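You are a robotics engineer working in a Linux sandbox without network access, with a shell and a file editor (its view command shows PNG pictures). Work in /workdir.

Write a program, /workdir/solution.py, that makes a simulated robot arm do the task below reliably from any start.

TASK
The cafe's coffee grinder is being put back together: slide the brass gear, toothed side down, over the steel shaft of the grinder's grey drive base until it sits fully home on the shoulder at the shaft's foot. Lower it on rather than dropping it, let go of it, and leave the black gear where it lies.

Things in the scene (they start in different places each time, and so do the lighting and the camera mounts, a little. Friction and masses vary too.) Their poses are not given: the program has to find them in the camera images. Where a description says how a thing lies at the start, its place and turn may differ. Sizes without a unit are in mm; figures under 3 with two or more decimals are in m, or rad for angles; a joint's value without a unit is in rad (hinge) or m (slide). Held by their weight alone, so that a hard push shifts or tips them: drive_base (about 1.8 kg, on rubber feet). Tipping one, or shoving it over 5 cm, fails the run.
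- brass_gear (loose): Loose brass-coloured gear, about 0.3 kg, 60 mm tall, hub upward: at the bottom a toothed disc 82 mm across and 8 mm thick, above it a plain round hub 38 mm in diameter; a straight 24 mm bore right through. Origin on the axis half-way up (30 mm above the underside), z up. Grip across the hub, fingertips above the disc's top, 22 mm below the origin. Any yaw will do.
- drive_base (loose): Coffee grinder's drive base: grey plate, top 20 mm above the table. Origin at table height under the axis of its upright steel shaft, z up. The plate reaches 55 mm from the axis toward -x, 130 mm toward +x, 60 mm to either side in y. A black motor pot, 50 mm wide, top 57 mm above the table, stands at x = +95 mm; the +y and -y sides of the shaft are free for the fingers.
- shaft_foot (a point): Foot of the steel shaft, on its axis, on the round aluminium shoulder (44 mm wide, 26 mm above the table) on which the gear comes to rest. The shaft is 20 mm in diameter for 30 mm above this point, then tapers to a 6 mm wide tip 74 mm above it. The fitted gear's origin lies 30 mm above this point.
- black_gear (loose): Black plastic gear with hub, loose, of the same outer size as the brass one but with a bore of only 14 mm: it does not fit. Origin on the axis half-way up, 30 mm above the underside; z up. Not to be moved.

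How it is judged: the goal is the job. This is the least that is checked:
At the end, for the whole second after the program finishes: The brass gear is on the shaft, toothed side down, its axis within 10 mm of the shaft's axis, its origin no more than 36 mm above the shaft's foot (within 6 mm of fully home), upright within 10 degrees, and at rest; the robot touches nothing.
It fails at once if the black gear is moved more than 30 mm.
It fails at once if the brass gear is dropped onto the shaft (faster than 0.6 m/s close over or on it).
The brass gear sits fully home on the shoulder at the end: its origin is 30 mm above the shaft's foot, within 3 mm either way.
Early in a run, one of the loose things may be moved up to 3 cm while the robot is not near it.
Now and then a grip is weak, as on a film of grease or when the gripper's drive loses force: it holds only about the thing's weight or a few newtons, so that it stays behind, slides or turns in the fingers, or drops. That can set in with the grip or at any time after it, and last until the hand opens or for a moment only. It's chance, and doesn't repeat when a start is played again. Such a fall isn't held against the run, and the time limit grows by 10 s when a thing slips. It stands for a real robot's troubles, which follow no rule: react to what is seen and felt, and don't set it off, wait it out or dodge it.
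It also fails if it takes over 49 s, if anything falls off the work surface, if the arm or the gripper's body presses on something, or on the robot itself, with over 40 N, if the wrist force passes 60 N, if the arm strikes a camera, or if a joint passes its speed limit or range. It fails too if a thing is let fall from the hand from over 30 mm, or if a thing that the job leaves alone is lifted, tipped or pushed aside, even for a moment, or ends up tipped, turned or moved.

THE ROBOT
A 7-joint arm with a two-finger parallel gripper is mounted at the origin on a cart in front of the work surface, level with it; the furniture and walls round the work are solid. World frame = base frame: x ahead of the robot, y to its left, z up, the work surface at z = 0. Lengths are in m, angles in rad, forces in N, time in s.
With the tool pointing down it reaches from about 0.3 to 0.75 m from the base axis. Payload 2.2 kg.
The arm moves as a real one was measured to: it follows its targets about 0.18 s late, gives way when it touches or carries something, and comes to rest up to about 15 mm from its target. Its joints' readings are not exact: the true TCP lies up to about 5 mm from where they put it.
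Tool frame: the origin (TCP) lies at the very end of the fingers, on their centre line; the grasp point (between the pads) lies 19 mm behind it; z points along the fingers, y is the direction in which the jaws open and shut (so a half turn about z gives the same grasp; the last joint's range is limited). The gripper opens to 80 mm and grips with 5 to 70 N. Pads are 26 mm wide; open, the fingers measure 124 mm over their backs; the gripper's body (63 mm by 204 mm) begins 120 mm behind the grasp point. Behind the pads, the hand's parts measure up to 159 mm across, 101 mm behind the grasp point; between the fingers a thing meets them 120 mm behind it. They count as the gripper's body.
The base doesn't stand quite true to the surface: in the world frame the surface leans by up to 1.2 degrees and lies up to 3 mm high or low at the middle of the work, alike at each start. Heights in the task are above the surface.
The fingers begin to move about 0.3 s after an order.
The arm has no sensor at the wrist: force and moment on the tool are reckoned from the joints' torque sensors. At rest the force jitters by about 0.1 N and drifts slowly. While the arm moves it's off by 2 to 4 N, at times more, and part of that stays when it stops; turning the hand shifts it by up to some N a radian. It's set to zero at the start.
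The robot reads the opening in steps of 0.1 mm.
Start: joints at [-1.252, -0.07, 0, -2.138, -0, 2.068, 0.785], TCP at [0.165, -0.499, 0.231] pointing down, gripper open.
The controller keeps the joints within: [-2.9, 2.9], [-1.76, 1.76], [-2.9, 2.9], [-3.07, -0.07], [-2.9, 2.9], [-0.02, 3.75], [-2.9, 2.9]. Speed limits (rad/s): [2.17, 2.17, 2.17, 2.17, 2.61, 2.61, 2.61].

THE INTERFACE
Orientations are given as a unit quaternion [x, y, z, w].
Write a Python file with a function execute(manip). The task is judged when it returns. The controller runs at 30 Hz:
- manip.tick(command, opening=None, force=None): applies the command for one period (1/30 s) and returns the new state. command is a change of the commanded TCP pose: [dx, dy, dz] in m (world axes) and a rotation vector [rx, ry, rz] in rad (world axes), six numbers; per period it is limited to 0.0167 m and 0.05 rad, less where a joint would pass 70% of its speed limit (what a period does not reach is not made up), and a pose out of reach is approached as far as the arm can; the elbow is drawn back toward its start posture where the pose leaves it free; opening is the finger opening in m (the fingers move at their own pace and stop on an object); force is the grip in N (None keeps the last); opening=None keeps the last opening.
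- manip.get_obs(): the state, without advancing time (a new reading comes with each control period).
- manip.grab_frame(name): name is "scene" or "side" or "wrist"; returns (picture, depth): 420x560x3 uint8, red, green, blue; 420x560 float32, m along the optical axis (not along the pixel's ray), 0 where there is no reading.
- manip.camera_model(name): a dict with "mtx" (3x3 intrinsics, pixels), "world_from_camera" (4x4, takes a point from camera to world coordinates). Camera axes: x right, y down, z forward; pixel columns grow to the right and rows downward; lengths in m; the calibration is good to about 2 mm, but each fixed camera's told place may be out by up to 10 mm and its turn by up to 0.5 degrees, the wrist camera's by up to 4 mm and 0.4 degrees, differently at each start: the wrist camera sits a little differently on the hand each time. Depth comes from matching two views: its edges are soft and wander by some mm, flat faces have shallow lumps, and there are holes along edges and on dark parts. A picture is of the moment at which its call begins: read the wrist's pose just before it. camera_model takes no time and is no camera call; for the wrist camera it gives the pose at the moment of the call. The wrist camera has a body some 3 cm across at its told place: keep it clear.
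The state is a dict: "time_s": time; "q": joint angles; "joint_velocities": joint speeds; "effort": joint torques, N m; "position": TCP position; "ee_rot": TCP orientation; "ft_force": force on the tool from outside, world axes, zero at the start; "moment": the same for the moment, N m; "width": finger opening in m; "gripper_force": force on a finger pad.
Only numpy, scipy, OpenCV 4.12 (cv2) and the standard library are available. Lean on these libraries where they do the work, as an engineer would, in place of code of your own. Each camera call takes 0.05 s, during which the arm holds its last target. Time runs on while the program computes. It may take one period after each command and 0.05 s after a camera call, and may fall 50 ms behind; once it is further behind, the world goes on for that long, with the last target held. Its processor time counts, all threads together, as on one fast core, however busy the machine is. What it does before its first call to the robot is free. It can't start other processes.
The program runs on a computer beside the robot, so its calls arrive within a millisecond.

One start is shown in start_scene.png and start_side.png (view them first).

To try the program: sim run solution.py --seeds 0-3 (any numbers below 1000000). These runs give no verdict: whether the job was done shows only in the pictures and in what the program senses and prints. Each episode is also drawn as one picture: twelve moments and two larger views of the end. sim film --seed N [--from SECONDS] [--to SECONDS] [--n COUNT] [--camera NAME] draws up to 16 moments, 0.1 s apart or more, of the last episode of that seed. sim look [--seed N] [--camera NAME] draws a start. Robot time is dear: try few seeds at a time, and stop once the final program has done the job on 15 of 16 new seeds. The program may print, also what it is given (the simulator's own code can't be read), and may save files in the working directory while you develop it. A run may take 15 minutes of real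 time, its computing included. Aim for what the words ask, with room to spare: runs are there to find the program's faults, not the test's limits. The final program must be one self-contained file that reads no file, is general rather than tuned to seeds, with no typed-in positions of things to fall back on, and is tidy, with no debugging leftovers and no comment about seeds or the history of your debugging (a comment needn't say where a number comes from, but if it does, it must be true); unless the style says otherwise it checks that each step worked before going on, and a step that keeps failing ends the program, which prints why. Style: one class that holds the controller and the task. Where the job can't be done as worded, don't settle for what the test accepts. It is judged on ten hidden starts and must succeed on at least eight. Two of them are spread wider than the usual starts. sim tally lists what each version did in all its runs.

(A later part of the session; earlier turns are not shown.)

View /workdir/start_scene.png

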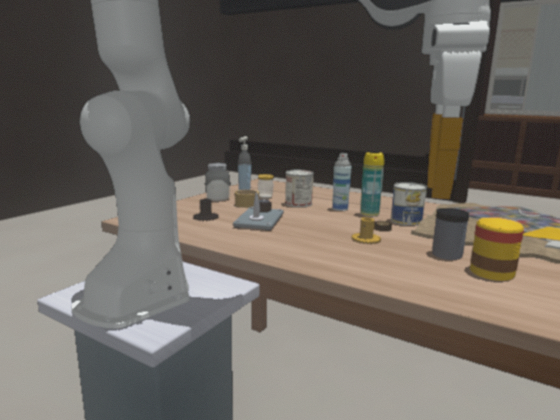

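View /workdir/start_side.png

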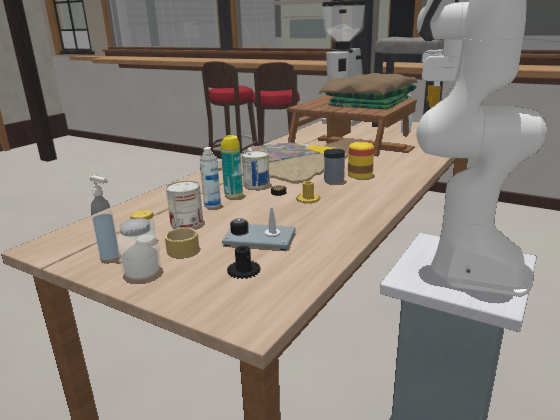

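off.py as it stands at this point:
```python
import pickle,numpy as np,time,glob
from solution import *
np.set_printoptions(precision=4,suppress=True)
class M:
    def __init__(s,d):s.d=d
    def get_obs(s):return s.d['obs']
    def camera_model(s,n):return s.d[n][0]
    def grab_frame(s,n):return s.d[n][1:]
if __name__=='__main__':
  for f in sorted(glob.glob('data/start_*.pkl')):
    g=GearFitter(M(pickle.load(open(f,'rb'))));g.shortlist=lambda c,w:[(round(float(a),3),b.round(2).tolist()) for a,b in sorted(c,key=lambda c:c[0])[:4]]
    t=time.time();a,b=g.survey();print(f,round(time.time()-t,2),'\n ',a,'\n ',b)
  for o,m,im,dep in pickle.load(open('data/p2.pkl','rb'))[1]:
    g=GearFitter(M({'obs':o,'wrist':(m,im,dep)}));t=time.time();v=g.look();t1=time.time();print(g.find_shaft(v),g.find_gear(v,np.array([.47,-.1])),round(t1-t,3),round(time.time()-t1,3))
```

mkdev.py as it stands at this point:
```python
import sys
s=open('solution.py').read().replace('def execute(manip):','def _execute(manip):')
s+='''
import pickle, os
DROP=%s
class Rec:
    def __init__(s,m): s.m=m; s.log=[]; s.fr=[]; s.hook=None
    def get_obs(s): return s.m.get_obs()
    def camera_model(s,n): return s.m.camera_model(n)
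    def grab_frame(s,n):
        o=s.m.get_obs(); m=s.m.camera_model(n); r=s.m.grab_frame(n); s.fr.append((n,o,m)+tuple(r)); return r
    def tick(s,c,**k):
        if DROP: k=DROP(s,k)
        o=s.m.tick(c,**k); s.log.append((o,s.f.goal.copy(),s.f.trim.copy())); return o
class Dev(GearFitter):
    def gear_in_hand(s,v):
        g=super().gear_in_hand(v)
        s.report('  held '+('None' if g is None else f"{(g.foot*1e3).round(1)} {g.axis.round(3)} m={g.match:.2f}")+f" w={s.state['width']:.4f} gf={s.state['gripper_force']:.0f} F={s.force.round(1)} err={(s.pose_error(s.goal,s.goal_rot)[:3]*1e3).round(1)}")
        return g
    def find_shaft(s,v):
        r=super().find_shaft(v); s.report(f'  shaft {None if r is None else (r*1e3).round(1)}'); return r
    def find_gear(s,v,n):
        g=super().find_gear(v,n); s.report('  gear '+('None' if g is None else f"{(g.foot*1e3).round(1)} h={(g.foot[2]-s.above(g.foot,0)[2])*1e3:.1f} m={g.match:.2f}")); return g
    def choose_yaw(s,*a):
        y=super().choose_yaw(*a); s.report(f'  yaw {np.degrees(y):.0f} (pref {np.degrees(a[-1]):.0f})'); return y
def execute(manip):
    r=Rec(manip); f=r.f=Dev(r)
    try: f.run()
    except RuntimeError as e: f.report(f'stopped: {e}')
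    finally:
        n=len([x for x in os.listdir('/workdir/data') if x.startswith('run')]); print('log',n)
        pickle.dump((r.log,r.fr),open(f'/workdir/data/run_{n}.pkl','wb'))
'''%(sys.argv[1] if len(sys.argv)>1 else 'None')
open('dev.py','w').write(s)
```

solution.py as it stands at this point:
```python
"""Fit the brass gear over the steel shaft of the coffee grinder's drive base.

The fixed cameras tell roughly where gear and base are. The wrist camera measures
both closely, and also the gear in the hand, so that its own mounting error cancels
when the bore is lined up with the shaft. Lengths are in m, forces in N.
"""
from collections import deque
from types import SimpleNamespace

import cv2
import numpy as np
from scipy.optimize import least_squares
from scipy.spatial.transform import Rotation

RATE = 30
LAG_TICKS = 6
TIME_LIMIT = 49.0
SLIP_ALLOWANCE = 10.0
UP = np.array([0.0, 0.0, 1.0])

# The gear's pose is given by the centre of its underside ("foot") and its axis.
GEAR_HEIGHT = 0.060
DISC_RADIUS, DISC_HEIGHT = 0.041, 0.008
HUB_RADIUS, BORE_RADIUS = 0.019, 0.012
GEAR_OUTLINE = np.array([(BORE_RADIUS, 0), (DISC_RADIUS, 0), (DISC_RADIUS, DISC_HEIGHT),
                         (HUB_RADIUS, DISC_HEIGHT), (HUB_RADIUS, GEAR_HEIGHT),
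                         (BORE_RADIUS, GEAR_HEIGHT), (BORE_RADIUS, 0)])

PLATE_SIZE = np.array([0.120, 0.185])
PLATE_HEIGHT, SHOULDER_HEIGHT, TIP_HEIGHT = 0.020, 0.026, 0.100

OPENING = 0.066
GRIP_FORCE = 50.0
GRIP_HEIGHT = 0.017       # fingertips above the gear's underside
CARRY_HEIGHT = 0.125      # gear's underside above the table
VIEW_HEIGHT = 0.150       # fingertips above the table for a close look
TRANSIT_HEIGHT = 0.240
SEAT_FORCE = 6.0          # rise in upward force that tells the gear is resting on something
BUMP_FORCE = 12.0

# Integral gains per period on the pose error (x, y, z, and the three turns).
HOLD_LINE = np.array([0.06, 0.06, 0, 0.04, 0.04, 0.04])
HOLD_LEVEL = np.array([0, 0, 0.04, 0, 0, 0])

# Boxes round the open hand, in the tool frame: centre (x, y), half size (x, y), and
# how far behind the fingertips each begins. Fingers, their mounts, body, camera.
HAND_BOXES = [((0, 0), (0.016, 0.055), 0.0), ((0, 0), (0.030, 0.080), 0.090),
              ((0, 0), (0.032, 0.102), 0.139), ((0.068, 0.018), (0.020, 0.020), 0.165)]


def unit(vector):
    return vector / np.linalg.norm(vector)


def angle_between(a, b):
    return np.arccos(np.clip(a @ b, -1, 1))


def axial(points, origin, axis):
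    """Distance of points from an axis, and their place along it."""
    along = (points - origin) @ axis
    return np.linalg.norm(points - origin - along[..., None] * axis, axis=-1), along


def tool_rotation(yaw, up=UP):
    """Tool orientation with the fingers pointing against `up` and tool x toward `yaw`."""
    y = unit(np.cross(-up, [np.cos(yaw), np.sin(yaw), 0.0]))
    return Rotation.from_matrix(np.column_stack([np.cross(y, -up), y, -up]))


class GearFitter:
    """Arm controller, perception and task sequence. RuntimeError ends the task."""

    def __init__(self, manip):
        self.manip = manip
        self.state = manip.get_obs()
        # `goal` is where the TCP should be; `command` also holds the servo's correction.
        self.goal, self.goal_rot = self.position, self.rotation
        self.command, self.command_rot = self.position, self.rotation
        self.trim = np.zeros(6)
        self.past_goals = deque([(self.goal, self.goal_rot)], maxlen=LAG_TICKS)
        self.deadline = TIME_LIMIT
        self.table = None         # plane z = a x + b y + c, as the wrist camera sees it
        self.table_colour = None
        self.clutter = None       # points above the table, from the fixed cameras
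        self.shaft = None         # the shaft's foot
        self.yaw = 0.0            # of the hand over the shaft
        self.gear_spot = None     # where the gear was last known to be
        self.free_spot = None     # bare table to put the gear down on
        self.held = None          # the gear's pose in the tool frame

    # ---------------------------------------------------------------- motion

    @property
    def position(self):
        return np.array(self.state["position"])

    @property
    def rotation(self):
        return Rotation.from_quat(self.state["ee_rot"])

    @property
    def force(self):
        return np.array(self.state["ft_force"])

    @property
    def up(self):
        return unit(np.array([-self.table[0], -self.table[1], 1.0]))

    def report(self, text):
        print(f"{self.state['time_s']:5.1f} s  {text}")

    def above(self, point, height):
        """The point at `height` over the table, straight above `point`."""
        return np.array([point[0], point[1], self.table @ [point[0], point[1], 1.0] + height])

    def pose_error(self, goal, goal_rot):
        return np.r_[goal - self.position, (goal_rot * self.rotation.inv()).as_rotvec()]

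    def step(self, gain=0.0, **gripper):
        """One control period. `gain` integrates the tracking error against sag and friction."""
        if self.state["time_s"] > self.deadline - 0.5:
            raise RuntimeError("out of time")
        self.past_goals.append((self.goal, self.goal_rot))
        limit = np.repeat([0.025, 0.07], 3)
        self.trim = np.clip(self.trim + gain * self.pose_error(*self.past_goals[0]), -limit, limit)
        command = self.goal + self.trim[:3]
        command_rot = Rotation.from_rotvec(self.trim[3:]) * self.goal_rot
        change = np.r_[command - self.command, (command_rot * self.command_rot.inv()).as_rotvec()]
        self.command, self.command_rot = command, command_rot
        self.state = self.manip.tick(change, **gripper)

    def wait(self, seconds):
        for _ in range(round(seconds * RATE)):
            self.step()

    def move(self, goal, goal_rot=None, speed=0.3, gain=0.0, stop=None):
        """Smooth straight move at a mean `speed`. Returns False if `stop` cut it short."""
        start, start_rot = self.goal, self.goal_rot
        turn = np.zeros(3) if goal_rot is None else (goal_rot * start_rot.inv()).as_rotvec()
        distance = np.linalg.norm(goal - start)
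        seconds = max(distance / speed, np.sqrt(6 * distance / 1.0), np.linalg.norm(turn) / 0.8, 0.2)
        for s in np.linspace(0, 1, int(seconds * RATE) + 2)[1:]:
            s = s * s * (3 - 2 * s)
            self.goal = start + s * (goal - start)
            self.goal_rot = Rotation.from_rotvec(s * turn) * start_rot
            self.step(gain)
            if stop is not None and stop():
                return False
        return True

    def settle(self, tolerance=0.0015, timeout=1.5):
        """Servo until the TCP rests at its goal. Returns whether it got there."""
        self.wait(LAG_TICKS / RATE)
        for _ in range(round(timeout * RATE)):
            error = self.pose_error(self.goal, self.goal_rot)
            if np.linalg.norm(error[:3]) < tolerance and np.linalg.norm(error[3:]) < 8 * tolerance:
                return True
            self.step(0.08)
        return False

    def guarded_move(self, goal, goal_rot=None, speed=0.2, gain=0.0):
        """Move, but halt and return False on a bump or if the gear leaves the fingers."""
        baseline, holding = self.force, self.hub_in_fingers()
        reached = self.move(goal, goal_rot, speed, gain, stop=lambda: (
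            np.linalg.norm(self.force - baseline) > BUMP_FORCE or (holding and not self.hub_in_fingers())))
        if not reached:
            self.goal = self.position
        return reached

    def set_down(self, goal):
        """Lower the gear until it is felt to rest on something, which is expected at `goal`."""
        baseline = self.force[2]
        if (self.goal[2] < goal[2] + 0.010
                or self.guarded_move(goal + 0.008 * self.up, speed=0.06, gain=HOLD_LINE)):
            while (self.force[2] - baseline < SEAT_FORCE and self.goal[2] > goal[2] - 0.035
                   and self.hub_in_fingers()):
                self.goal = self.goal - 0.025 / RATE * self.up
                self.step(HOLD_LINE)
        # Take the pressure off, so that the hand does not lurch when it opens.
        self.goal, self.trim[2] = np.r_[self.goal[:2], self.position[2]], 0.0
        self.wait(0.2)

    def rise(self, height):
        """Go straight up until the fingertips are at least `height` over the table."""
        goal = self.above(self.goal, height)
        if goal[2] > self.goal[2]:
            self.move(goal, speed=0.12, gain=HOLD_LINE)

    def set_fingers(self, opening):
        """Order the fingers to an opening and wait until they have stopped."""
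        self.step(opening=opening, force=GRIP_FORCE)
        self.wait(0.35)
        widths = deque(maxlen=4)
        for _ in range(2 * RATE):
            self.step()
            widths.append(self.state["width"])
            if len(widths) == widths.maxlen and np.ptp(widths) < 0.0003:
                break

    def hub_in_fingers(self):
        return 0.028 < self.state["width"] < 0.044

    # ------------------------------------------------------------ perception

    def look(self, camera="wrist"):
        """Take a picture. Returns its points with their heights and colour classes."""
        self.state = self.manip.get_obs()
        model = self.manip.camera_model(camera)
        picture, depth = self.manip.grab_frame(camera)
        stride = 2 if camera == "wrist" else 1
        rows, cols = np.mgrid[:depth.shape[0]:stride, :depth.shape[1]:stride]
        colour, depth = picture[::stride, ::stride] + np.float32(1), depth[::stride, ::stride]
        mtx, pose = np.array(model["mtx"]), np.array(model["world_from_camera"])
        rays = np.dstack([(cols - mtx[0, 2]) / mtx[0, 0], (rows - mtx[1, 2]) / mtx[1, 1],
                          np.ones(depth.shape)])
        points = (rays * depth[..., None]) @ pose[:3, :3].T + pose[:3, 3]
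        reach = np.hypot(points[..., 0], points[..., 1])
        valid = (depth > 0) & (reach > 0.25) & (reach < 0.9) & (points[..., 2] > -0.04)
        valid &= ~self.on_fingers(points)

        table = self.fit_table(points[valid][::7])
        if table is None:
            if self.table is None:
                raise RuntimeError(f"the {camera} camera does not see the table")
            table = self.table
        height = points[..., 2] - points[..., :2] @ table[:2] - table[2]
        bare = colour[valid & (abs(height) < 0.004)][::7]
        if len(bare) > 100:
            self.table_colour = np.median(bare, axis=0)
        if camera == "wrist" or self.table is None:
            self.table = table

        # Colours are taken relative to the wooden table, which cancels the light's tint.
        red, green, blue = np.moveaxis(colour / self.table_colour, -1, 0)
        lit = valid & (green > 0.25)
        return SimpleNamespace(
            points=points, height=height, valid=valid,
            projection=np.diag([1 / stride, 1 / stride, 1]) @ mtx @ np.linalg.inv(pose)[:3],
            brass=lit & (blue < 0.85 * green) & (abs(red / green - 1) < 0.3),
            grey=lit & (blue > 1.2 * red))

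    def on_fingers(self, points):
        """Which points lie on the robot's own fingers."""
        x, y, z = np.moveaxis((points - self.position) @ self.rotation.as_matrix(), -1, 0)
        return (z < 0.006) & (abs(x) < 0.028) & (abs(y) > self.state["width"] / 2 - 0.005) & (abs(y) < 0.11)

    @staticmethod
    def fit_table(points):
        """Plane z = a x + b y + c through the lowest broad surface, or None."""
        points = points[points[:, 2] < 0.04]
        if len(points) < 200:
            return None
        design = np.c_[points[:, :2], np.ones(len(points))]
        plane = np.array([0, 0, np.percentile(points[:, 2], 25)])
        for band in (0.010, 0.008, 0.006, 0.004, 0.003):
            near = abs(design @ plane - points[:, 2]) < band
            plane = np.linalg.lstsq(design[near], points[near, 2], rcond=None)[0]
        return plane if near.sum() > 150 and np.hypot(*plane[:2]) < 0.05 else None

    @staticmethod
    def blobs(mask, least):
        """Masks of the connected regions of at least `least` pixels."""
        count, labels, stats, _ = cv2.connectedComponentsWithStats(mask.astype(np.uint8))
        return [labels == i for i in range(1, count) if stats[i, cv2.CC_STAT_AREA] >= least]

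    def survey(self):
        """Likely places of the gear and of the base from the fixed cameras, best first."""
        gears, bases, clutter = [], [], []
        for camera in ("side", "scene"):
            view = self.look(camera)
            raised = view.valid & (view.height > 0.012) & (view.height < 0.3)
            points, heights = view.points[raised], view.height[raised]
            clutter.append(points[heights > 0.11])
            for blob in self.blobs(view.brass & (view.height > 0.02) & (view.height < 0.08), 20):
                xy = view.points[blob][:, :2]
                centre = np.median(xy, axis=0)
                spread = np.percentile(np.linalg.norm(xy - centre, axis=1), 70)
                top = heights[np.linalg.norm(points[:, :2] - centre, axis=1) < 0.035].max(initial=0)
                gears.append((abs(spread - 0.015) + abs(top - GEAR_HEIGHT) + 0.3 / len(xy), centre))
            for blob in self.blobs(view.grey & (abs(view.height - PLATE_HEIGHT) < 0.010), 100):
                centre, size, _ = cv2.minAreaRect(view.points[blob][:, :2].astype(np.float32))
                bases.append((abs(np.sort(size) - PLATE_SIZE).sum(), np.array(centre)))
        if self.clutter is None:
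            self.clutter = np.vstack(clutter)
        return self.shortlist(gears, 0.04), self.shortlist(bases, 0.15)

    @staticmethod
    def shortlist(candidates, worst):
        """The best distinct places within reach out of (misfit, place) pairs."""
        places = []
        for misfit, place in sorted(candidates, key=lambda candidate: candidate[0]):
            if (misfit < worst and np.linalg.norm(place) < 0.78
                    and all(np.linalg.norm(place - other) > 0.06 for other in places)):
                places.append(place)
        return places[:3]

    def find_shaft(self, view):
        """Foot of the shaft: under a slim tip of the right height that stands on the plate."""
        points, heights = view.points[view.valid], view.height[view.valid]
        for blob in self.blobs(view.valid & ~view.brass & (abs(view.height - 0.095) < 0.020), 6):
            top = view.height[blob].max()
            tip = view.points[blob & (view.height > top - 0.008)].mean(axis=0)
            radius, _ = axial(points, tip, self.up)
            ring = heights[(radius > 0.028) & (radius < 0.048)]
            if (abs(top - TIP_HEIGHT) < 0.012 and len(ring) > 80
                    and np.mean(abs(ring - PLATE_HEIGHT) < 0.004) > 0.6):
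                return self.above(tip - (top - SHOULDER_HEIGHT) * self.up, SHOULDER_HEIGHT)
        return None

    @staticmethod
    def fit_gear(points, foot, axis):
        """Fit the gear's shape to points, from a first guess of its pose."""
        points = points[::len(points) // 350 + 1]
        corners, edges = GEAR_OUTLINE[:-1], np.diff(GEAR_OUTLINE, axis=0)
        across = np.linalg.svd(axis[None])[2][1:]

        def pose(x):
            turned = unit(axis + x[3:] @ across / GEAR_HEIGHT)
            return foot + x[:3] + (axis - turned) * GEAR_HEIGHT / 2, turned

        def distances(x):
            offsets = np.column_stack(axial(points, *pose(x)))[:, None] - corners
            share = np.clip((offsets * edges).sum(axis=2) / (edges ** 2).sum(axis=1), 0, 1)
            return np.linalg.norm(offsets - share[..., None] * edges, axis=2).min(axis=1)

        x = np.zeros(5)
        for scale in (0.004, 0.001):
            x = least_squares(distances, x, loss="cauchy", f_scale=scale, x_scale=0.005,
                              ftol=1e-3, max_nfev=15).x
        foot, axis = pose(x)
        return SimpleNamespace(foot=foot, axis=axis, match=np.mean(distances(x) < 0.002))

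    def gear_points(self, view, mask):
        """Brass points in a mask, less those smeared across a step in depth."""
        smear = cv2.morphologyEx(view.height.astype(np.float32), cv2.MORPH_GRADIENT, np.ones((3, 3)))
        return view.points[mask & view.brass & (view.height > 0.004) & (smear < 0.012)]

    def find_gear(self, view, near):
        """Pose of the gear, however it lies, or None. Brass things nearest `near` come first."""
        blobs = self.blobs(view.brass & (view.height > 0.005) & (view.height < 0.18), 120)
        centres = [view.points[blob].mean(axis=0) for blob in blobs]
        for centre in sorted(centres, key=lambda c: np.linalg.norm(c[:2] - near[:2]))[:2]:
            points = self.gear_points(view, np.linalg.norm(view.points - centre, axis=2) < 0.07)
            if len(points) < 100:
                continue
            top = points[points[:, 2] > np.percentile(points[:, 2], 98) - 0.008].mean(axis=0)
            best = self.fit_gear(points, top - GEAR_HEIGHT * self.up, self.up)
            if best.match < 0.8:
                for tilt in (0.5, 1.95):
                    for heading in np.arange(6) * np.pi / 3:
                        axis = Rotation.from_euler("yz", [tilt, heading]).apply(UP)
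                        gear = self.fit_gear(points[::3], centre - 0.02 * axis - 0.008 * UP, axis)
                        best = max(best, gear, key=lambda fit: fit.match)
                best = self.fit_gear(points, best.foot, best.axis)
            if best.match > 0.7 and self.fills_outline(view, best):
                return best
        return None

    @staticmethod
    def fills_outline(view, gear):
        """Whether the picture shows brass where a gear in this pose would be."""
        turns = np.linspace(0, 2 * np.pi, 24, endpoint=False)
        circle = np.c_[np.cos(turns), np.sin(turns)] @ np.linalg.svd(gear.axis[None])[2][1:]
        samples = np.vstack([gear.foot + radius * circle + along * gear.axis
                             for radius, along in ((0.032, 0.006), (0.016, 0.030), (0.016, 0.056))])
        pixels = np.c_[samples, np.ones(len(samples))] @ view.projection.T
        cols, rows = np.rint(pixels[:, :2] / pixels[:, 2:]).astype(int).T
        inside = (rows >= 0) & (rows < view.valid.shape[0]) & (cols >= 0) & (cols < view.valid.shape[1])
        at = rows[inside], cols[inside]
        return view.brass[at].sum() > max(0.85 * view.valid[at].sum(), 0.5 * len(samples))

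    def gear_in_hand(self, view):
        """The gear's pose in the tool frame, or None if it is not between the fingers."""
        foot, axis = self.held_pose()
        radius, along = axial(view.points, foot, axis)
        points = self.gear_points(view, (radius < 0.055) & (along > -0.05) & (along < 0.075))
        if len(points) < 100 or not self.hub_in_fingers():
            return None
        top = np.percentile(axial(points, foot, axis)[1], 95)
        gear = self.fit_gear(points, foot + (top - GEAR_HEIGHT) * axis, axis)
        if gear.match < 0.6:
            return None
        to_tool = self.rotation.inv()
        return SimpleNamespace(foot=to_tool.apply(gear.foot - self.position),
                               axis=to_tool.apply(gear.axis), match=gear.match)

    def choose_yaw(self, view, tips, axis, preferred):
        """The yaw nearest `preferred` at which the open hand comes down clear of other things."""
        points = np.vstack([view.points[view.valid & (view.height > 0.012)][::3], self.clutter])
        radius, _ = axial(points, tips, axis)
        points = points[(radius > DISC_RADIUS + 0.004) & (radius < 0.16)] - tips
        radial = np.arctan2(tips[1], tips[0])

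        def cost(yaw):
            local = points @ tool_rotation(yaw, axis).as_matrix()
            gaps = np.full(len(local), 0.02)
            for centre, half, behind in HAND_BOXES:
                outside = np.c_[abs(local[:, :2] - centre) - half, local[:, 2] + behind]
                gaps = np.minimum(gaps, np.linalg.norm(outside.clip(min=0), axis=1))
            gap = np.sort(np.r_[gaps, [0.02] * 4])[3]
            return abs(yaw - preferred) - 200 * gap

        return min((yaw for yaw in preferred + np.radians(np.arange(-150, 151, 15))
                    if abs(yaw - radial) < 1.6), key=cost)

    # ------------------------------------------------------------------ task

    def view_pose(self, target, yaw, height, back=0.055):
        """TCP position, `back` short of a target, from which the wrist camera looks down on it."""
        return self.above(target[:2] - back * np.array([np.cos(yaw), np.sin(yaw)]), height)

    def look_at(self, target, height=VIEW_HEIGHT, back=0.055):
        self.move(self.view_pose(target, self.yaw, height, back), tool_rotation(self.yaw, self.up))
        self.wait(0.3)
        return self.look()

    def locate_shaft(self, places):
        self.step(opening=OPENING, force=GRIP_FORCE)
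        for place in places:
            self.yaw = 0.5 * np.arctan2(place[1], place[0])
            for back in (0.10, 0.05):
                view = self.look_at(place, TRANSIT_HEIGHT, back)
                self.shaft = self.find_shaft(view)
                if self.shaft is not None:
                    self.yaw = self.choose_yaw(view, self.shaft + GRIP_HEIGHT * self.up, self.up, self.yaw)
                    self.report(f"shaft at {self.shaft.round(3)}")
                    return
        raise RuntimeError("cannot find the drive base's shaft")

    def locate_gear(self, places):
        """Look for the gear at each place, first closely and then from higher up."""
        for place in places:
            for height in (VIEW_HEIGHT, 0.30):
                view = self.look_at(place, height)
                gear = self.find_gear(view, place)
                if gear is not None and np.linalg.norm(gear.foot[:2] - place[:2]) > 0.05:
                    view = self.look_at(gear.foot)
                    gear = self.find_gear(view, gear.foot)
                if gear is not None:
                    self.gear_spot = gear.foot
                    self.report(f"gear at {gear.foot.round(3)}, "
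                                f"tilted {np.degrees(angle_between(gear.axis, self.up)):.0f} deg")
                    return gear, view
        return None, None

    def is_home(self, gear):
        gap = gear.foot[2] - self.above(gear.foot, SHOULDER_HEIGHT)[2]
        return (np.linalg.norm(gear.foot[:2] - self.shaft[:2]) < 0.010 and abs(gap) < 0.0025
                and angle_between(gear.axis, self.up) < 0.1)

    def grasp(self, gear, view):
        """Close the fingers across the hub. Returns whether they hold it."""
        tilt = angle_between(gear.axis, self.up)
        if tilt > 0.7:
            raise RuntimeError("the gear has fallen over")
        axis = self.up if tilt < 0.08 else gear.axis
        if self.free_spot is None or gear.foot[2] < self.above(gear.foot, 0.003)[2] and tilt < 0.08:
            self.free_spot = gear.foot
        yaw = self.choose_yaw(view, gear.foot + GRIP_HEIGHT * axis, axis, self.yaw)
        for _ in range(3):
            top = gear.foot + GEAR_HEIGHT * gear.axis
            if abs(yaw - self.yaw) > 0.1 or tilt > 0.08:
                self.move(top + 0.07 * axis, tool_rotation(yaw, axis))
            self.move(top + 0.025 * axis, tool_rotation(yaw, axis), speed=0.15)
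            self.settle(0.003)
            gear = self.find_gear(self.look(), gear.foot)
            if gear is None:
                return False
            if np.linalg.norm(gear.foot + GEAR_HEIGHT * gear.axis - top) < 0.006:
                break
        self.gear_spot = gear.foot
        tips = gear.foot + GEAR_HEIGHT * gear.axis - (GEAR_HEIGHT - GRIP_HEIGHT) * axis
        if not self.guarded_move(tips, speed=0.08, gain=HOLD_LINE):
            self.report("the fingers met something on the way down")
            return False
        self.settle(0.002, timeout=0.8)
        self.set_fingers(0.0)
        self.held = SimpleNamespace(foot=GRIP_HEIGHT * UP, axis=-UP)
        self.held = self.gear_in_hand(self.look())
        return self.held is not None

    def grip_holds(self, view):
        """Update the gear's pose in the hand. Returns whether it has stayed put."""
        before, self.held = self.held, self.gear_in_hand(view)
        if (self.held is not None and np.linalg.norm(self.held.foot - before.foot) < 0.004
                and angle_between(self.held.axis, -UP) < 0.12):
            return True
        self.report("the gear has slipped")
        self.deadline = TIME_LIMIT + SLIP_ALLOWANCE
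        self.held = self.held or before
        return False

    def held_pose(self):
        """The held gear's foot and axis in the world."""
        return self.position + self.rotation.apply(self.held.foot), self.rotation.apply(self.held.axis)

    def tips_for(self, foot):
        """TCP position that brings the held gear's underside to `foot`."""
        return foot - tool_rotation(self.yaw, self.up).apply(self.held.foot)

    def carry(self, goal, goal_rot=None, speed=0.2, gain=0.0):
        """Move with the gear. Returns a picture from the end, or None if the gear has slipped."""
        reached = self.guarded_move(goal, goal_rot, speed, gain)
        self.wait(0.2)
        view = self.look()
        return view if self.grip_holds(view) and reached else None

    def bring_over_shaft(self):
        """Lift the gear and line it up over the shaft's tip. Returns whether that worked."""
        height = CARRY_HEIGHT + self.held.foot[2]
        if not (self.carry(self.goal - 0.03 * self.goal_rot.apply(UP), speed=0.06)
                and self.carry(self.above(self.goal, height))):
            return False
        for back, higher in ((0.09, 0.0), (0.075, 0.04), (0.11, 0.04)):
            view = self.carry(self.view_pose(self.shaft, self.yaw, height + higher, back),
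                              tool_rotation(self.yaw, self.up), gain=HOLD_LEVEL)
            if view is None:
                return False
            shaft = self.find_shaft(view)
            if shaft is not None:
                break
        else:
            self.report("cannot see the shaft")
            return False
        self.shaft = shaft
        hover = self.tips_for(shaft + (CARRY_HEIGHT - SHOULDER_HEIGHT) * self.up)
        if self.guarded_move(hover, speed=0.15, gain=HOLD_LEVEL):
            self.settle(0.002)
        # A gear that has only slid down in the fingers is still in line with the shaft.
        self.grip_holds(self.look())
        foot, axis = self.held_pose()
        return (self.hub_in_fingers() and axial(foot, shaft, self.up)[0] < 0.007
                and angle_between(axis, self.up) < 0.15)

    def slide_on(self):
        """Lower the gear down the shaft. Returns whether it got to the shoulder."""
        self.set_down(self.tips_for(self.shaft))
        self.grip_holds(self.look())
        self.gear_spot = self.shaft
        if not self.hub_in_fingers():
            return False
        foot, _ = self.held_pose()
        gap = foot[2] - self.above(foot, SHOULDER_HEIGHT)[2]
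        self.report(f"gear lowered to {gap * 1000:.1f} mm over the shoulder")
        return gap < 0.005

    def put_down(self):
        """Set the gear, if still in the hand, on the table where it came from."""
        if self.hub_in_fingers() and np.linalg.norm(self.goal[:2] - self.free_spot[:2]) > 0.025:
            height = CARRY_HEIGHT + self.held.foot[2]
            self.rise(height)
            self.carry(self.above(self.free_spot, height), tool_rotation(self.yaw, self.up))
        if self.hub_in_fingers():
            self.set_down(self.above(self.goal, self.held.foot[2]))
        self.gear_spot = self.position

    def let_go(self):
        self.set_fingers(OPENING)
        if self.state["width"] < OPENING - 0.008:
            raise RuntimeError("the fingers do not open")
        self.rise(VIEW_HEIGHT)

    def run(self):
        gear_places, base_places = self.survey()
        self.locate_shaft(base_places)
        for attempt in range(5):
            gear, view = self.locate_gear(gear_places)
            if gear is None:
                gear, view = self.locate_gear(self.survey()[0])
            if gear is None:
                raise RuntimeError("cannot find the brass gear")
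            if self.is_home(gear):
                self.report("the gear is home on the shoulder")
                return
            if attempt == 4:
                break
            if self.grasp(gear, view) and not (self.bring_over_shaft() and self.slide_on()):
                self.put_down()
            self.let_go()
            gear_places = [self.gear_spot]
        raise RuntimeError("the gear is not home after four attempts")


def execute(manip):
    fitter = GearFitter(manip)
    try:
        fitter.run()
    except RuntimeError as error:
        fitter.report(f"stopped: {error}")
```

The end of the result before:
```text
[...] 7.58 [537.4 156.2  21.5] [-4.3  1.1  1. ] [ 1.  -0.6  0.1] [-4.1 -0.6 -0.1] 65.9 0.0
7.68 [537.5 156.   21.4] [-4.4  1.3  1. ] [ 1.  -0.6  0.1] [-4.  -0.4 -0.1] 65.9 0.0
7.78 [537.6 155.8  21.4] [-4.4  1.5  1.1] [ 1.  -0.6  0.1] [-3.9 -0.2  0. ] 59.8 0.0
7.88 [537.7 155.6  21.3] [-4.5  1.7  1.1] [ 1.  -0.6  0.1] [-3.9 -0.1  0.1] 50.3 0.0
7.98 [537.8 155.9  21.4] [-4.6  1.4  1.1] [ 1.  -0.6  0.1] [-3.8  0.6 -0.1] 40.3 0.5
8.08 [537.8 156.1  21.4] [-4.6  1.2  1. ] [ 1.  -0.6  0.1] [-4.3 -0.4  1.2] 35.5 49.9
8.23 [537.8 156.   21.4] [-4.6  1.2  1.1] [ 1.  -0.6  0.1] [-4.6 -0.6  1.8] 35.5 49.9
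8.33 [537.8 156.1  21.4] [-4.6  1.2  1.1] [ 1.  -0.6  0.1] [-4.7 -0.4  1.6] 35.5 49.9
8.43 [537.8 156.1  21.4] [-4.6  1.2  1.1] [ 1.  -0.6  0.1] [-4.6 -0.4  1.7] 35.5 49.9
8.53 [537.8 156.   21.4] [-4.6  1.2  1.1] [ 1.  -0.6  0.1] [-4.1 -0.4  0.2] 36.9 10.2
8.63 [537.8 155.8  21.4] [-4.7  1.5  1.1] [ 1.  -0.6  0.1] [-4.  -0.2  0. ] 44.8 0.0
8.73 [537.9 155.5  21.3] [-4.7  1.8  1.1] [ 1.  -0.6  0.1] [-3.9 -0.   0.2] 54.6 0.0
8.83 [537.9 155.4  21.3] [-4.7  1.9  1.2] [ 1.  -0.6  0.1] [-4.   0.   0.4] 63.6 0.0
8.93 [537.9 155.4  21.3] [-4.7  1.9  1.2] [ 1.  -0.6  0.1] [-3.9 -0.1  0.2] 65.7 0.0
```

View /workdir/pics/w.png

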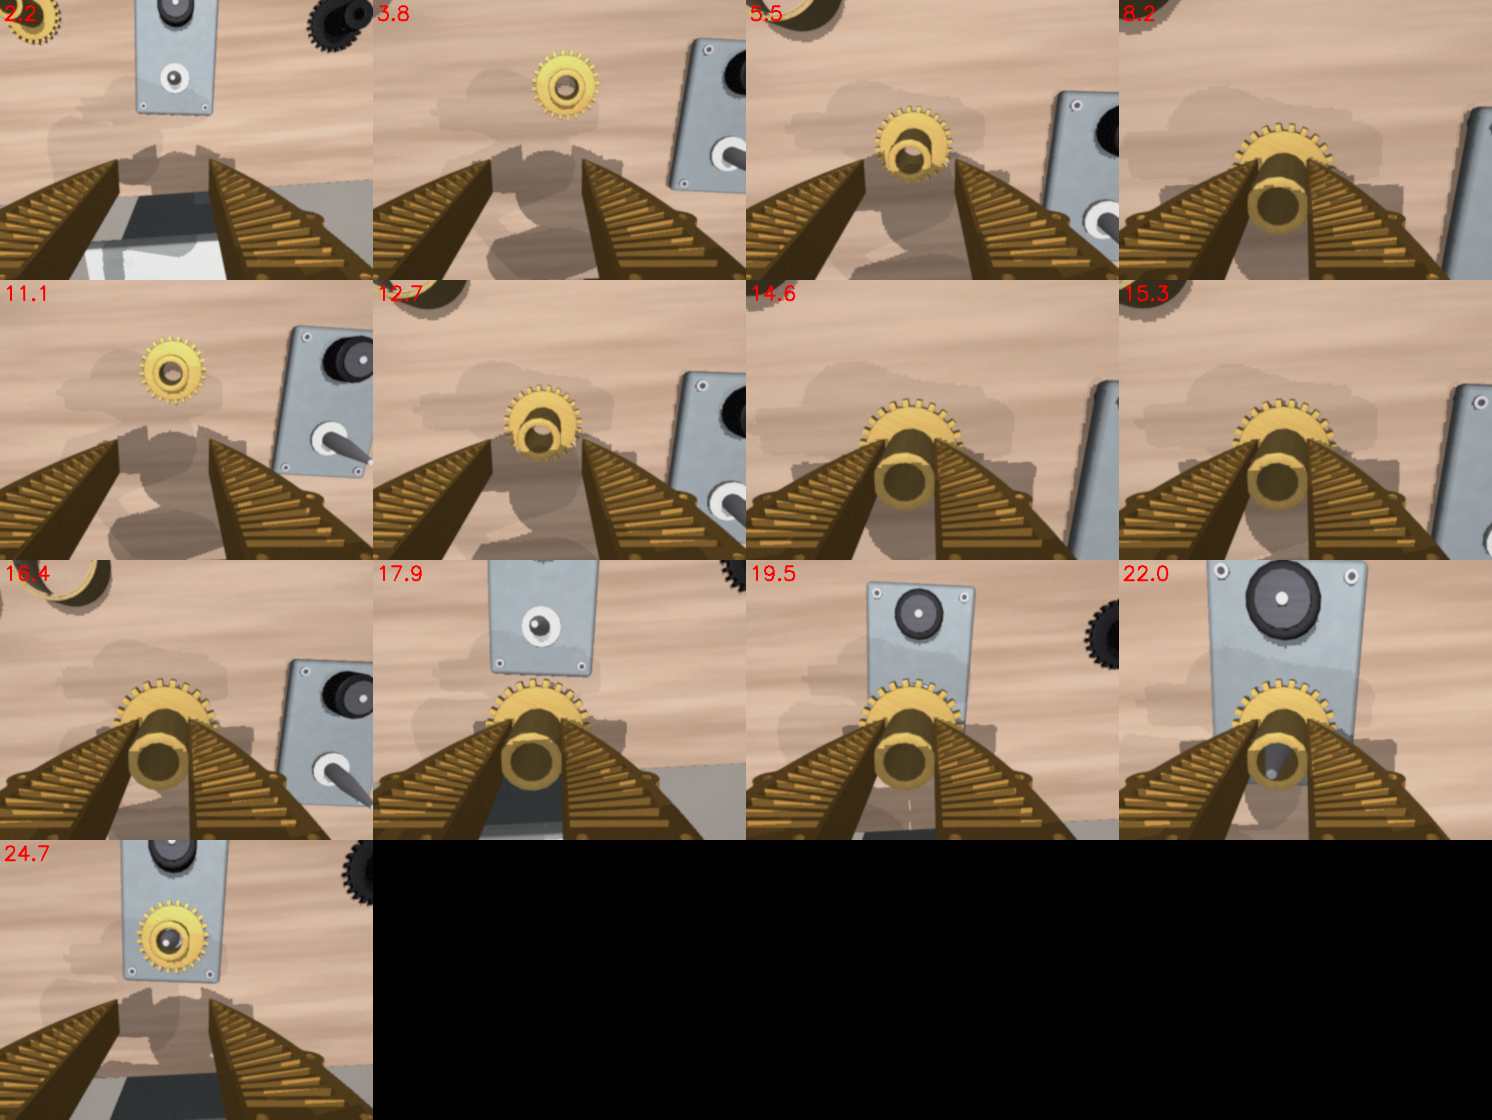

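```bash
cd /workdir; cat > ed.py <<'E'
s=open('solution.py').read()
def rep(a,b):
    global s
    assert s.count(a)==1,a
    s=s.replace(a,b)
def block(a,b,new):
    global s
    i=s.index(a);j=s.index(b,i);s=s[:i]+new+s[j:]
def save(): open('solution.py','w').write(s)
E
python3 - <<'E'
from ed import *
rep('''        return np.r_[goal - self.position, (goal_rot * self.rotation.inv()).as_rotvec()]
''','''        """Slight turns are left out: chasing them swings the fingertips while the arm sticks."""
        turn = (goal_rot * self.rotation.inv()).as_rotvec()
        return np.r_[goal - self.position, turn - turn.clip(-0.012, 0.012)]
''')
rep("np.linalg.norm(error[3:]) < 8 * tolerance","np.linalg.norm(error[3:]) < 0.01")
block("        def distances(x):","    def gear_points",'''        def distances(x):
            offsets = np.column_stack(axial(points, *pose(x)))[:, None] - corners
            share = np.clip((offsets * edges).sum(axis=2) / (edges ** 2).sum(axis=1), 0, 1)
            return np.linalg.norm(offsets - share[..., None] * edges, axis=2).min(axis=1)

        x = np.zeros(5)
        for scale in (0.003, 0.001):
            x = least_squares(lambda x: scale * np.sqrt(np.log1p((distances(x) / scale) ** 2)), x,
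                              x_scale=0.005, ftol=1e-3, max_nfev=20).x
        foot, axis = pose(x)
        return SimpleNamespace(foot=foot, axis=axis, match=np.mean(distances(x) < 0.002))

    @staticmethod
    def foot_under_hub(points, axis):
        """First guess of the gear's foot, from the ring of points at the hub's top."""
        along = points @ axis
        return np.mean(points[along > np.percentile(along, 97) - 0.005], axis=0) - GEAR_HEIGHT * axis

''')
block("            top = points[points[:, 2] >","            if best.match < 0.8","            best = self.fit_gear(points, self.foot_under_hub(points, self.up), self.up)\n")
block("        top = np.percentile(axial(","        if gear.match < 0.6",'''        gear = self.fit_gear(points, self.foot_under_hub(points, axis), axis)
        for lean in (0.0, -0.4, 0.4):
            if gear.match < 0.9:
                turned = Rotation.from_rotvec(self.rotation.apply([0, lean, 0])).apply(axis)
                gear = max(gear, self.fit_gear(points, foot + 0.035 * (axis - turned), turned),
                           key=lambda fit: fit.match)
''')
save()
E
cat > off2.py <<'E'
from off import *
for n in range(10):
    log,fr=pickle.load(open(f'data/run_{n}.pkl','rb'));out=[];T=[]
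    for name,o,m,im,dep in fr:
        if name!='wrist':continue
        g=GearFitter(M({'obs':o,'wrist':(m,im,dep)}));v=g.look();t=time.time()
        if g.hub_in_fingers():
            g.held=SimpleNamespace(foot=GRIP_HEIGHT*UP,axis=-UP);r=g.gear_in_hand(v);out.append('H%.2f'%r.match if r else 'HNone')
        elif o['time_s']>3:
            r=g.find_gear(v,o['position']);out.append('g%.2f'%r.match if r else 'gNone')
        T.append(time.time()-t)
    print(n,*out,round(max(T),3))
E
python3 off2.py
```

```text
0 g0.95 g0.89 H0.76 H0.79 H0.80 H0.81 H0.82 H0.82 g0.97 0.091
1 g0.90 g0.93 H0.93 H0.97 H0.93 H0.97 H0.97 H0.97 g0.98 0.034
2 g0.96 g0.92 H0.94 H0.97 H0.90 H0.97 H0.98 H0.95 g0.98 0.038
3 g0.98 g0.91 H0.99 H0.99 H0.99 H0.98 H0.99 H0.98 g0.93 0.033
4 g0.92 g0.96 H0.77 H0.78 H0.79 H0.73 H0.76 H0.77 g0.96 0.1
5 g0.97 g0.93 H0.98 H1.00 H0.99 H0.97 H0.99 H0.97 g0.97 0.022
6 g0.98 g0.91 H0.70 g0.96 g0.90 H0.78 H0.77 H0.78 H0.78 H0.79 H0.74 g0.99 0.094
7 g0.97 g0.93 H0.96 H0.78 H0.80 H0.78 H0.74 H0.79 g0.97 0.087
8 g0.96 g0.94 H0.87 H0.86 g0.96 g0.89 H0.79 H0.85 H0.80 H0.76 H0.77 H0.75 g0.98 0.117
9 g0.90 g0.84 H0.75 H0.75 H0.72 H0.75 H0.76 H0.72 g0.98 0.086
```

```bash
cd /workdir; cat > off3.py <<'E'
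from off import *
log,fr=pickle.load(open('data/run_6.pkl','rb'))
name,o,m,im,dep=fr[9]
g=GearFitter(M({'obs':o,'wrist':(m,im,dep)}));v=g.look()
g.held=SimpleNamespace(foot=GRIP_HEIGHT*UP,axis=-UP)
for i in range(3):
    foot,axis=g.held_pose();radius,along=axial(v.points,foot,axis)
    P=g.gear_points(v,(radius<.055)&(along>-.05)&(along<.075))
    print(g.rotation.inv().apply(g.foot_under_hub(P,axis)-g.position),len(P))
    g.held=g.gear_in_hand(v);print(g.held)
L=g.rotation.inv().apply(P-g.position);I=np.zeros((600,1500,3),np.uint8)
foot,axis=g.held_pose();r,a=axial(P,foot,axis)
for l,rr,aa in zip(L,r,a):
    c=cv2.applyColorMap(np.uint8([[np.clip(aa/.075*255,0,255)]]),cv2.COLORMAP_TURBO)[0,0].tolist()
    cv2.circle(I,(int(300+l[1]*5000),int(300-l[0]*5000)),2,c,-1);cv2.circle(I,(int(800+rr*7000),int(560-aa*7000)),1,c,-1)
cv2.polylines(I,[np.int32(np.c_[800+GEAR_OUTLINE[:,0]*7000,560-GEAR_OUTLINE[:,1]*7000])],0,(255,255,255))
cv2.imwrite('pics/w.png',I)
E
python3 off3.py
```

View /workdir/pics/w.png

```text
[-0.0002 -0.0013  0.0165] 2637
namespace(foot=array([-0.0018,  0.0024,  0.0159]), axis=array([-0.0105,  0.0032, -0.9999]), match=np.float64(0.7666666666666667))
[ 0.0003 -0.0015  0.0165] 2637
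namespace(foot=array([-0.0018,  0.0024,  0.0159]), axis=array([-0.0105,  0.0032, -0.9999]), match=np.float64(1.0))
[ 0.0003 -0.0015  0.0165] 2637
namespace(foot=array([-0.0018,  0.0024,  0.0159]), axis=array([-0.0105,  0.0032, -0.9999]), match=np.float64(1.0))
```

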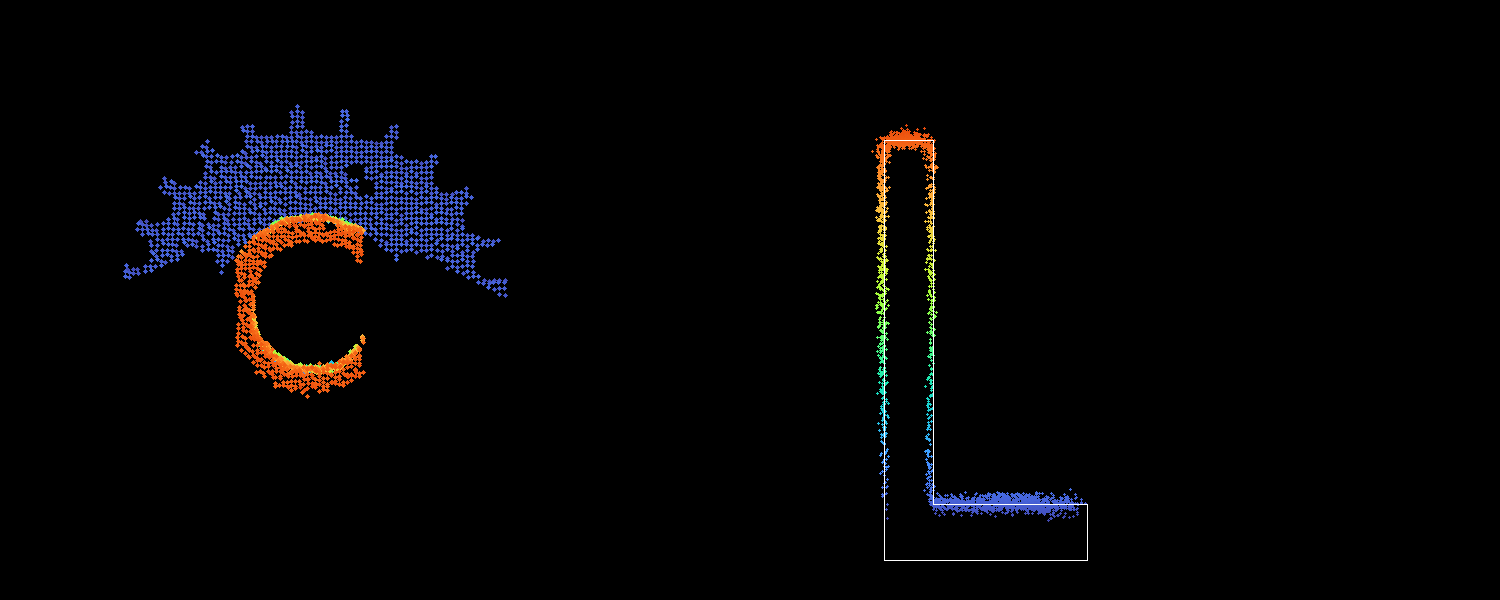

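```bash
cd /workdir; python3 - <<'E'
from ed import *
block("        for scale in (0.003, 0.001):","    @staticmethod\n    def foot_under",'''        for scale in (0.004, 0.001):
            x = least_squares(distances, x, loss="cauchy", f_scale=scale, x_scale=0.005,
                              ftol=1e-3, max_nfev=15).x
        fitted_foot, fitted_axis = pose(x)
        return SimpleNamespace(foot=fitted_foot, axis=fitted_axis, match=np.mean(distances(x) < 0.002))

''')
rep("for lean in (0.0, -0.4, 0.4):\n            if gear.match < 0.9:","for lean in (0.0, -0.4, 0.4):\n            if gear.match < 0.85:")
rep("if gear.match < 0.6:","if gear.match < 0.7:")
save()
E
python3 off2.py; python3 off.py | tail -7
cat > drop.sh <<'E'
# usage: drop.sh seed distance  -- dev only: briefly opens the hand to mimic a lost grip
python3 mkdev.py "None
def DROP(s,k):
    f=s.f;t=f.state['time_s']
    if s.hook is None and f.held is not None and f.hub_in_fingers() and f.position[2]>.12 and np.linalg.norm(f.position[:2]-f.shaft[:2])<$2:
        s.hook=t;print('DROP',round(t,1));return dict(opening=.05)
    if s.hook and s.hook>0 and t>s.hook+.2:
        s.hook=-1;return dict(opening=0.)
    return k"
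cp dev.py dev_$1.py; sim run dev_$1.py --seeds $1 | grep -v "  yaw"
E
bash drop.sh 10 0.16; bash drop.sh 11 0.095;  bash drop.sh 12 0.07; bash drop.sh 13 0.02
```

```text
0 g0.97 g0.97 H0.99 H1.00 H1.00 H1.00 H1.00 H1.00 g0.97 0.014
1 g0.96 g0.99 H0.98 H0.99 H1.00 H1.00 H1.00 H0.99 g0.98 0.015
2 g0.97 g0.98 H0.97 H1.00 H1.00 H1.00 H1.00 H0.99 g0.99 0.014
3 g0.98 g0.97 H0.99 H0.99 H0.99 H0.99 H1.00 H0.98 g0.97 0.013
4 g0.93 g0.98 H0.98 H1.00 H1.00 H1.00 H1.00 H0.87 g0.96 0.042
5 g0.97 g0.97 H0.98 H1.00 H0.99 H1.00 H1.00 H0.99 g0.97 0.013
6 g0.97 g0.98 H0.98 g0.97 g0.97 H0.98 H1.00 H1.00 H1.00 H1.00 H0.99 g0.99 0.018
7 g0.97 g0.97 H0.99 H0.99 H1.00 H1.00 H1.00 H0.99 g0.97 0.014
8 g0.96 g0.97 H1.00 H0.98 g0.96 g0.98 H0.98 H0.99 H1.00 H1.00 H1.00 H0.99 g0.98 0.013
9 g0.97 g0.96 H0.97 H1.00 H1.00 H1.00 H1.00 H1.00 g0.98 0.016
[0.5792 0.0034 0.0304] namespace(foot=array([ 0.4668, -0.1114,  0.0043]), axis=array([-0.0142, -0.0001,  0.9999]), match=np.float64(0.9534883720930233)) 0.01 0.023
[0.5814 0.006  0.0308] namespace(foot=array([ 0.4695, -0.1106,  0.0042]), axis=array([-0.0063,  0.0103,  0.9999]), match=np.float64(0.9680851063829787)) 0.007 0.013
[0.5834 0.0046 0.0308] None 0.007 0.391
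[0.5836 0.0044 0.0309] None 0.008 0.194
None namespace(foot=array([ 0.473 , -0.0977,  0.0034]), axis=array([-0.013 ,  0.0075,  0.9999]), match=np.float64(0.9700996677740864)) 0.007 0.016
None namespace(foot=array([ 0.4749, -0.0965,  0.0032]), axis=array([-0.0124,  0.0095,  0.9999]), match=np.float64(0.9693251533742331)) 0.007 0.015
None namespace(foot=array([ 0.4753, -0.097 ,  0.0032]), axis=array([-0.0115,  0.0065,  0.9999]), match=np.float64(0.968944099378882)) 0.007 0.014
seed 10: ran (20.21 s, 0.53 s of it while the program computed)
  peaks (forces smoothed over 0.04 s; joint_speed as a share of its limit): {'wrist_N': 5.33, 'joint_speed': 0.38}
  printed:
      2.4 s    shaft [525.2   5.3  26.5]
      2.4 s  shaft at [0.525 0.005 0.027]
      4.2 s    gear [ 4.391e+02 -2.776e+02 -3.000e-01] h=-0.1 m=0.97
      4.2 s  gear at [ 0.439 -0.278 -0.   ], tilted 0 deg
      5.7 s    gear [ 438.7 -276.2   -0. ] h=-0.1 m=0.97
      7.6 s    held [-0.4 -1.5 16.9] [-0.011 -0.002 -1.   ] m=0.98 w=0.0355 gf=50 F=[-0.3 -1.7  0.3] err=[-1.7  0.8  0.3]
      8.4 s    held [-0.3 -1.6 16.8] [-0.013  0.001 -1.   ] m=1.00 w=0.0355 gf=50 F=[ 0.4 -1.2 -2.9] err=[-3.7  1.7 13.3]
      9.4 s    held [-0.2 -1.5 16.9] [-0.018  0.001 -1.   ] m=1.00 w=0.0355 gf=50 F=[ 0.5 -2.2 -5.6] err=[-4.7  1.8  8.9]
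    DROP 10.3
     11.0 s    held None w=0.0407 gf=0 F=[-0.4 -1.7  1.8] err=[ -2.  -14.7  -4.7]
     11.0 s  the gear has slipped
     12.7 s    held None w=0.0005 gf=0 F=[ 0.1 -1.2  0. ] err=[  2.4 -10.3  -7. ]
     12.7 s  the gear has slipped
     15.1 s    gear None
     16.4 s    gear None
     18.7 s    gear [351.4  21.7  48.8] h=50.0 m=0.71
     18.7 s  gear at [0.351 0.022 0.049], tilted 118 deg
     18.7 s  stopped: the gear has fallen over
    log 10
seed 10 drawn, picture: /workdir/pics/film_20_10.png
1 run
seed 11: ran (38.78 s)
  peaks (forces smoothed over 0.04 s; joint_speed as a share of its limit): {'wrist_N': 4.23, 'joint_speed': 0.26}
  printed:
      2.3 s    shaft [577.9 -98.4  27.3]
      2.3 s  shaft at [ 0.578 -0.098  0.027]
      4.1 s    gear [483.7 195.2   0.8] h=-0.2 m=0.95
      4.1 s  gear at [0.484 0.195 0.001], tilted 0 deg
      5.6 s    gear [4.827e+02 1.960e+02 1.000e-01] h=-0.2 m=0.98
      7.5 s    held [-2.2  2.7 16.2] [-0.004 -0.006 -1.   ] m=0.98 w=0.0345 gf=50 F=[-0.4  1.3  3.8] err=[-1.8 -0.1  0.6]
      8.3 s    held [-6.7  1.9 39.3] [ 0.003  0.006 -1.   ] m=0.98 w=0.0348 gf=13 F=[ 1.6 -0.2 -0.3] err=[-7.5  0.5  7.6]
      8.3 s  the gear has slipped
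     13.2 s    gear [483.3 191.2   0.5] h=-0.1 m=0.93
     13.2 s  gear at [0.483 0.191 0.001], tilted 0 deg
     14.7 s    gear [4.833e+02 1.912e+02 2.000e-01] h=-0.1 m=0.96
     16.6 s    held [-1.5  2.2 16.3] [-0.003  0.006 -1.   ] m=0.98 w=0.0336 gf=50 F=[ 1.6 -0.4  2.3] err=[-0.6 -0.4  0.7]
     17.4 s    held [-1.2  2.4 16.4] [-0.009  0.    -1.   ] m=0.99 w=0.0336 gf=50 F=[ 1.  -0.6 -3.2] err=[-5.4 -1.3 10.6]
     18.4 s    held [-1.5  2.5 16.3] [-0.005 -0.001 -1.   ] m=1.00 w=0.0336 gf=50 F=[ 1.2 -0.1 -2. ] err=[-7.2  0.9  7. ]
    DROP 19.7
     20.2 s    held None w=0.0480 gf=0 F=[ 1.6  0.4 -0.5] err=[-4.3  1.2 -1.1]
     20.2 s  the gear has slipped
     22.4 s    gear [ 4.250e+02 -1.581e+02  3.000e-01] h=-0.2 m=0.98
     23.4 s    gear [ 426.  -155.6   -0.5] h=-0.1 m=0.94
     23.4 s  gear at [ 0.426 -0.156 -0.   ], tilted 0 deg
     25.4 s    gear [ 4.243e+02 -1.553e+02 -1.000e-01] h=-0.1 m=0.97
     28.2 s    held [ 1.8  1.9 14.7] [-0.01   0.013 -1.   ] m=0.98 w=0.0336 gf=50 F=[ 0.4 -0.1  0.6] err=[ 0.9 -1.   2.5]
     28.9 s    held [ 1.6  2.2 14.7] [-0.009  0.006 -1.   ] m=1.00 w=0.0336 gf=50 F=[ 0.5 -0.5 -1.6] err=[-2.3  0.6  7.7]
     30.0 s    held [ 1.8  2.2 14.7] [-0.011  0.005 -1.   ] m=1.00 w=0.0336 gf=50 F=[ 0.9  0.3 -1.7] err=[-3.1  1.3  5.1]
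     30.9 s    held [ 1.8  2.1 14.9] [-0.014  0.007 -1.   ] m=1.00 w=0.0336 gf=50 F=[ 1.   0.6 -1.2] err=[3.7 0.3 1.3]
     30.9 s    shaft [578.  -95.   27.3]
     32.3 s    held [ 1.8  2.  14.8] [-0.012  0.009 -1.   ] m=1.00 w=0.0336 gf=50 F=[ 1.9 -0.2 -1.7] err=[0.9 1.2 1.2]
     34.7 s    held [ 1.5  2.  14.7] [-0.008  0.003 -1.   ] m=0.99 w=0.0336 gf=50 F=[0.6 0.6 0.1] err=[-1.1  0.1 -0.1]
     34.7 s  gear lowered to 0.3 mm over the shoulder
     37.4 s    gear [577.8 -98.   27.8] h=26.2 m=0.97
     37.4 s  gear at [ 0.578 -0.098  0.028], tilted 0 deg
     37.4 s  the gear is home on the shoulder
    log 11
seed 11 drawn, picture: /workdir/pics/film_21_11.png
1 run
seed 12: ran (28.9 s)
  peaks (forces smoothed over 0.04 s; joint_speed as a share of its limit): {'wrist_N': 6.35, 'joint_speed': 0.4}
  printed:
      2.6 s    shaft [438.2 119.6  29.5]
      2.6 s  shaft at [0.438 0.12  0.03 ]
      4.3 s    gear [ 587.9 -133.9    5. ] h=-0.3 m=0.95
      4.3 s  gear at [ 0.588 -0.134  0.005], tilted 0 deg
      6.1 s    gear [ 588.7 -135.2    5.7] h=-0.1 m=0.96
      8.0 s    held [-0.3  1.2 16.4] [ 0.005 -0.008 -1.   ] m=0.99 w=0.0352 gf=50 F=[-0.1 -0.3  0.9] err=[-0.6  0.5  0.4]
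      8.7 s    held [ 0.1  1.2 16.5] [-0.007 -0.009 -1.   ] m=0.99 w=0.0352 gf=50 F=[-0.2  0.4 -3.6] err=[-5.2  2.1 13.7]
      9.8 s    held [ 0.1  1.1 16.5] [-0.003 -0.006 -1.   ] m=1.00 w=0.0352 gf=50 F=[-0.9 -0.5 -3. ] err=[-5.8  2.8  9. ]
    DROP 11.2
     11.7 s    held None w=0.0486 gf=0 F=[-0.7  0.6  0.9] err=[-11.7   8.7  -3.9]
     11.7 s  the gear has slipped
     13.8 s    gear [323.7 110.8   2.3] h=-0.1 m=0.96
     13.8 s  gear at [0.324 0.111 0.002], tilted 0 deg
     15.7 s    gear [323.8 113.6   2.3] h=-0.2 m=0.98
     18.4 s    held [-0.9  0.8 15.6] [ 0.002  0.002 -1.   ] m=0.99 w=0.0344 gf=50 F=[-1.2 -0.7  0.1] err=[-0.8 -0.3  1.3]
     19.2 s    held [-0.5  0.8 15.8] [-0.003  0.    -1.   ] m=1.00 w=0.0344 gf=50 F=[ 0.   0.5 -3.4] err=[-1.7  0.4 10.3]
     20.2 s    held [-0.6  0.8 15.8] [-0.004  0.002 -1.   ] m=1.00 w=0.0344 gf=50 F=[ 0.2  0.5 -3.1] err=[-4.5  1.3  8.5]
     20.9 s    held [-0.5  0.9 15.8] [-0.006  0.003 -1.   ] m=1.00 w=0.0344 gf=50 F=[-0.5 -0.3 -4.4] err=[3.6 3.3 1.1]
     20.9 s    shaft [438.7 122.3  30.1]
     22.3 s    held [-0.7  1.1 15.8] [-0.001 -0.    -1.   ] m=1.00 w=0.0344 gf=50 F=[-1.5  0.3 -4.5] err=[ 1.2 -1.1  0.9]
     24.8 s    held [-0.8  0.5 15.7] [-0.001  0.005 -1.   ] m=0.99 w=0.0344 gf=50 F=[ 0.1  0.3 -1.4] err=[-1.3 -0.3 -0.1]
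     24.8 s  gear lowered to 0.5 mm over the shoulder
     27.6 s    gear [441.  122.   30.2] h=26.3 m=0.98
     27.6 s  gear at [0.441 0.122 0.03 ], tilted 0 deg
     27.6 s  the gear is home on the shoulder
    log 12
seed 12 drawn, picture: /workdir/pics/film_22_12.png
1 run
seed 13: ran (15.57 s)
  peaks (forces smoothed over 0.04 s; joint_speed as a share of its limit): {'wrist_N': 5.12, 'joint_speed': 0.33}
  printed:
      2.2 s    shaft [466.  -33.3  28.8]
      2.2 s  shaft at [ 0.466 -0.033  0.029]
      3.7 s    gear [ 419.7 -204.3    2.8] h=-0.0 m=0.95
      3.7 s  gear at [ 0.42  -0.204  0.003], tilted 0 deg
      5.2 s    gear [ 419.6 -203.7    2.8] h=0.1 m=0.98
      7.1 s    held [-1.2  3.5 17.4] [ 0.    -0.002 -1.   ] m=0.99 w=0.0347 gf=50 F=[1.6 0.6 2.2] err=[-2.  -0.3 -0.4]
      7.9 s    held [-0.8  3.4 17.4] [-0.009 -0.006 -1.   ] m=0.99 w=0.0347 gf=50 F=[ 1.8 -0.2 -3. ] err=[-3.1  1.5 12.4]
      8.9 s    held [-0.9  3.5 17.5] [-0.005 -0.007 -1.   ] m=1.00 w=0.0347 gf=50 F=[ 1.4 -1.2 -2.8] err=[-3.7  3.4  8.7]
     10.2 s    held [-0.8  3.7 17.5] [-0.008 -0.009 -1.   ] m=1.00 w=0.0347 gf=50 F=[ 2.2 -0.7 -3.4] err=[-8.6  7.8  0. ]
     10.2 s    shaft [482.2 -49.9  29.8]
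    DROP 11.2
     11.6 s    held [-2.2  3.9 50.8] [-0.006 -0.004 -1.   ] m=1.00 w=0.0439 gf=0 F=[ 0.9 -0.8 -0.3] err=[0.4 1.  1.1]
     11.6 s  the gear has slipped
     11.9 s    held [ -8.9   6.6 120.1] [ 0.006 -0.017 -1.   ] m=1.00 w=0.0359 gf=0 F=[ 1.1 -1.5 -0.3] err=[-2.5 -0.  -1.9]
     11.9 s  the gear has slipped
     11.9 s  gear lowered to 0.4 mm over the shoulder
     14.2 s    gear [480.8 -50.7  29.6] h=26.3 m=0.97
     14.2 s  gear at [ 0.481 -0.051  0.03 ], tilted 0 deg
     14.2 s  the gear is home on the shoulder
    log 13
seed 13 drawn, picture: /workdir/pics/film_23_13.png
1 run
```

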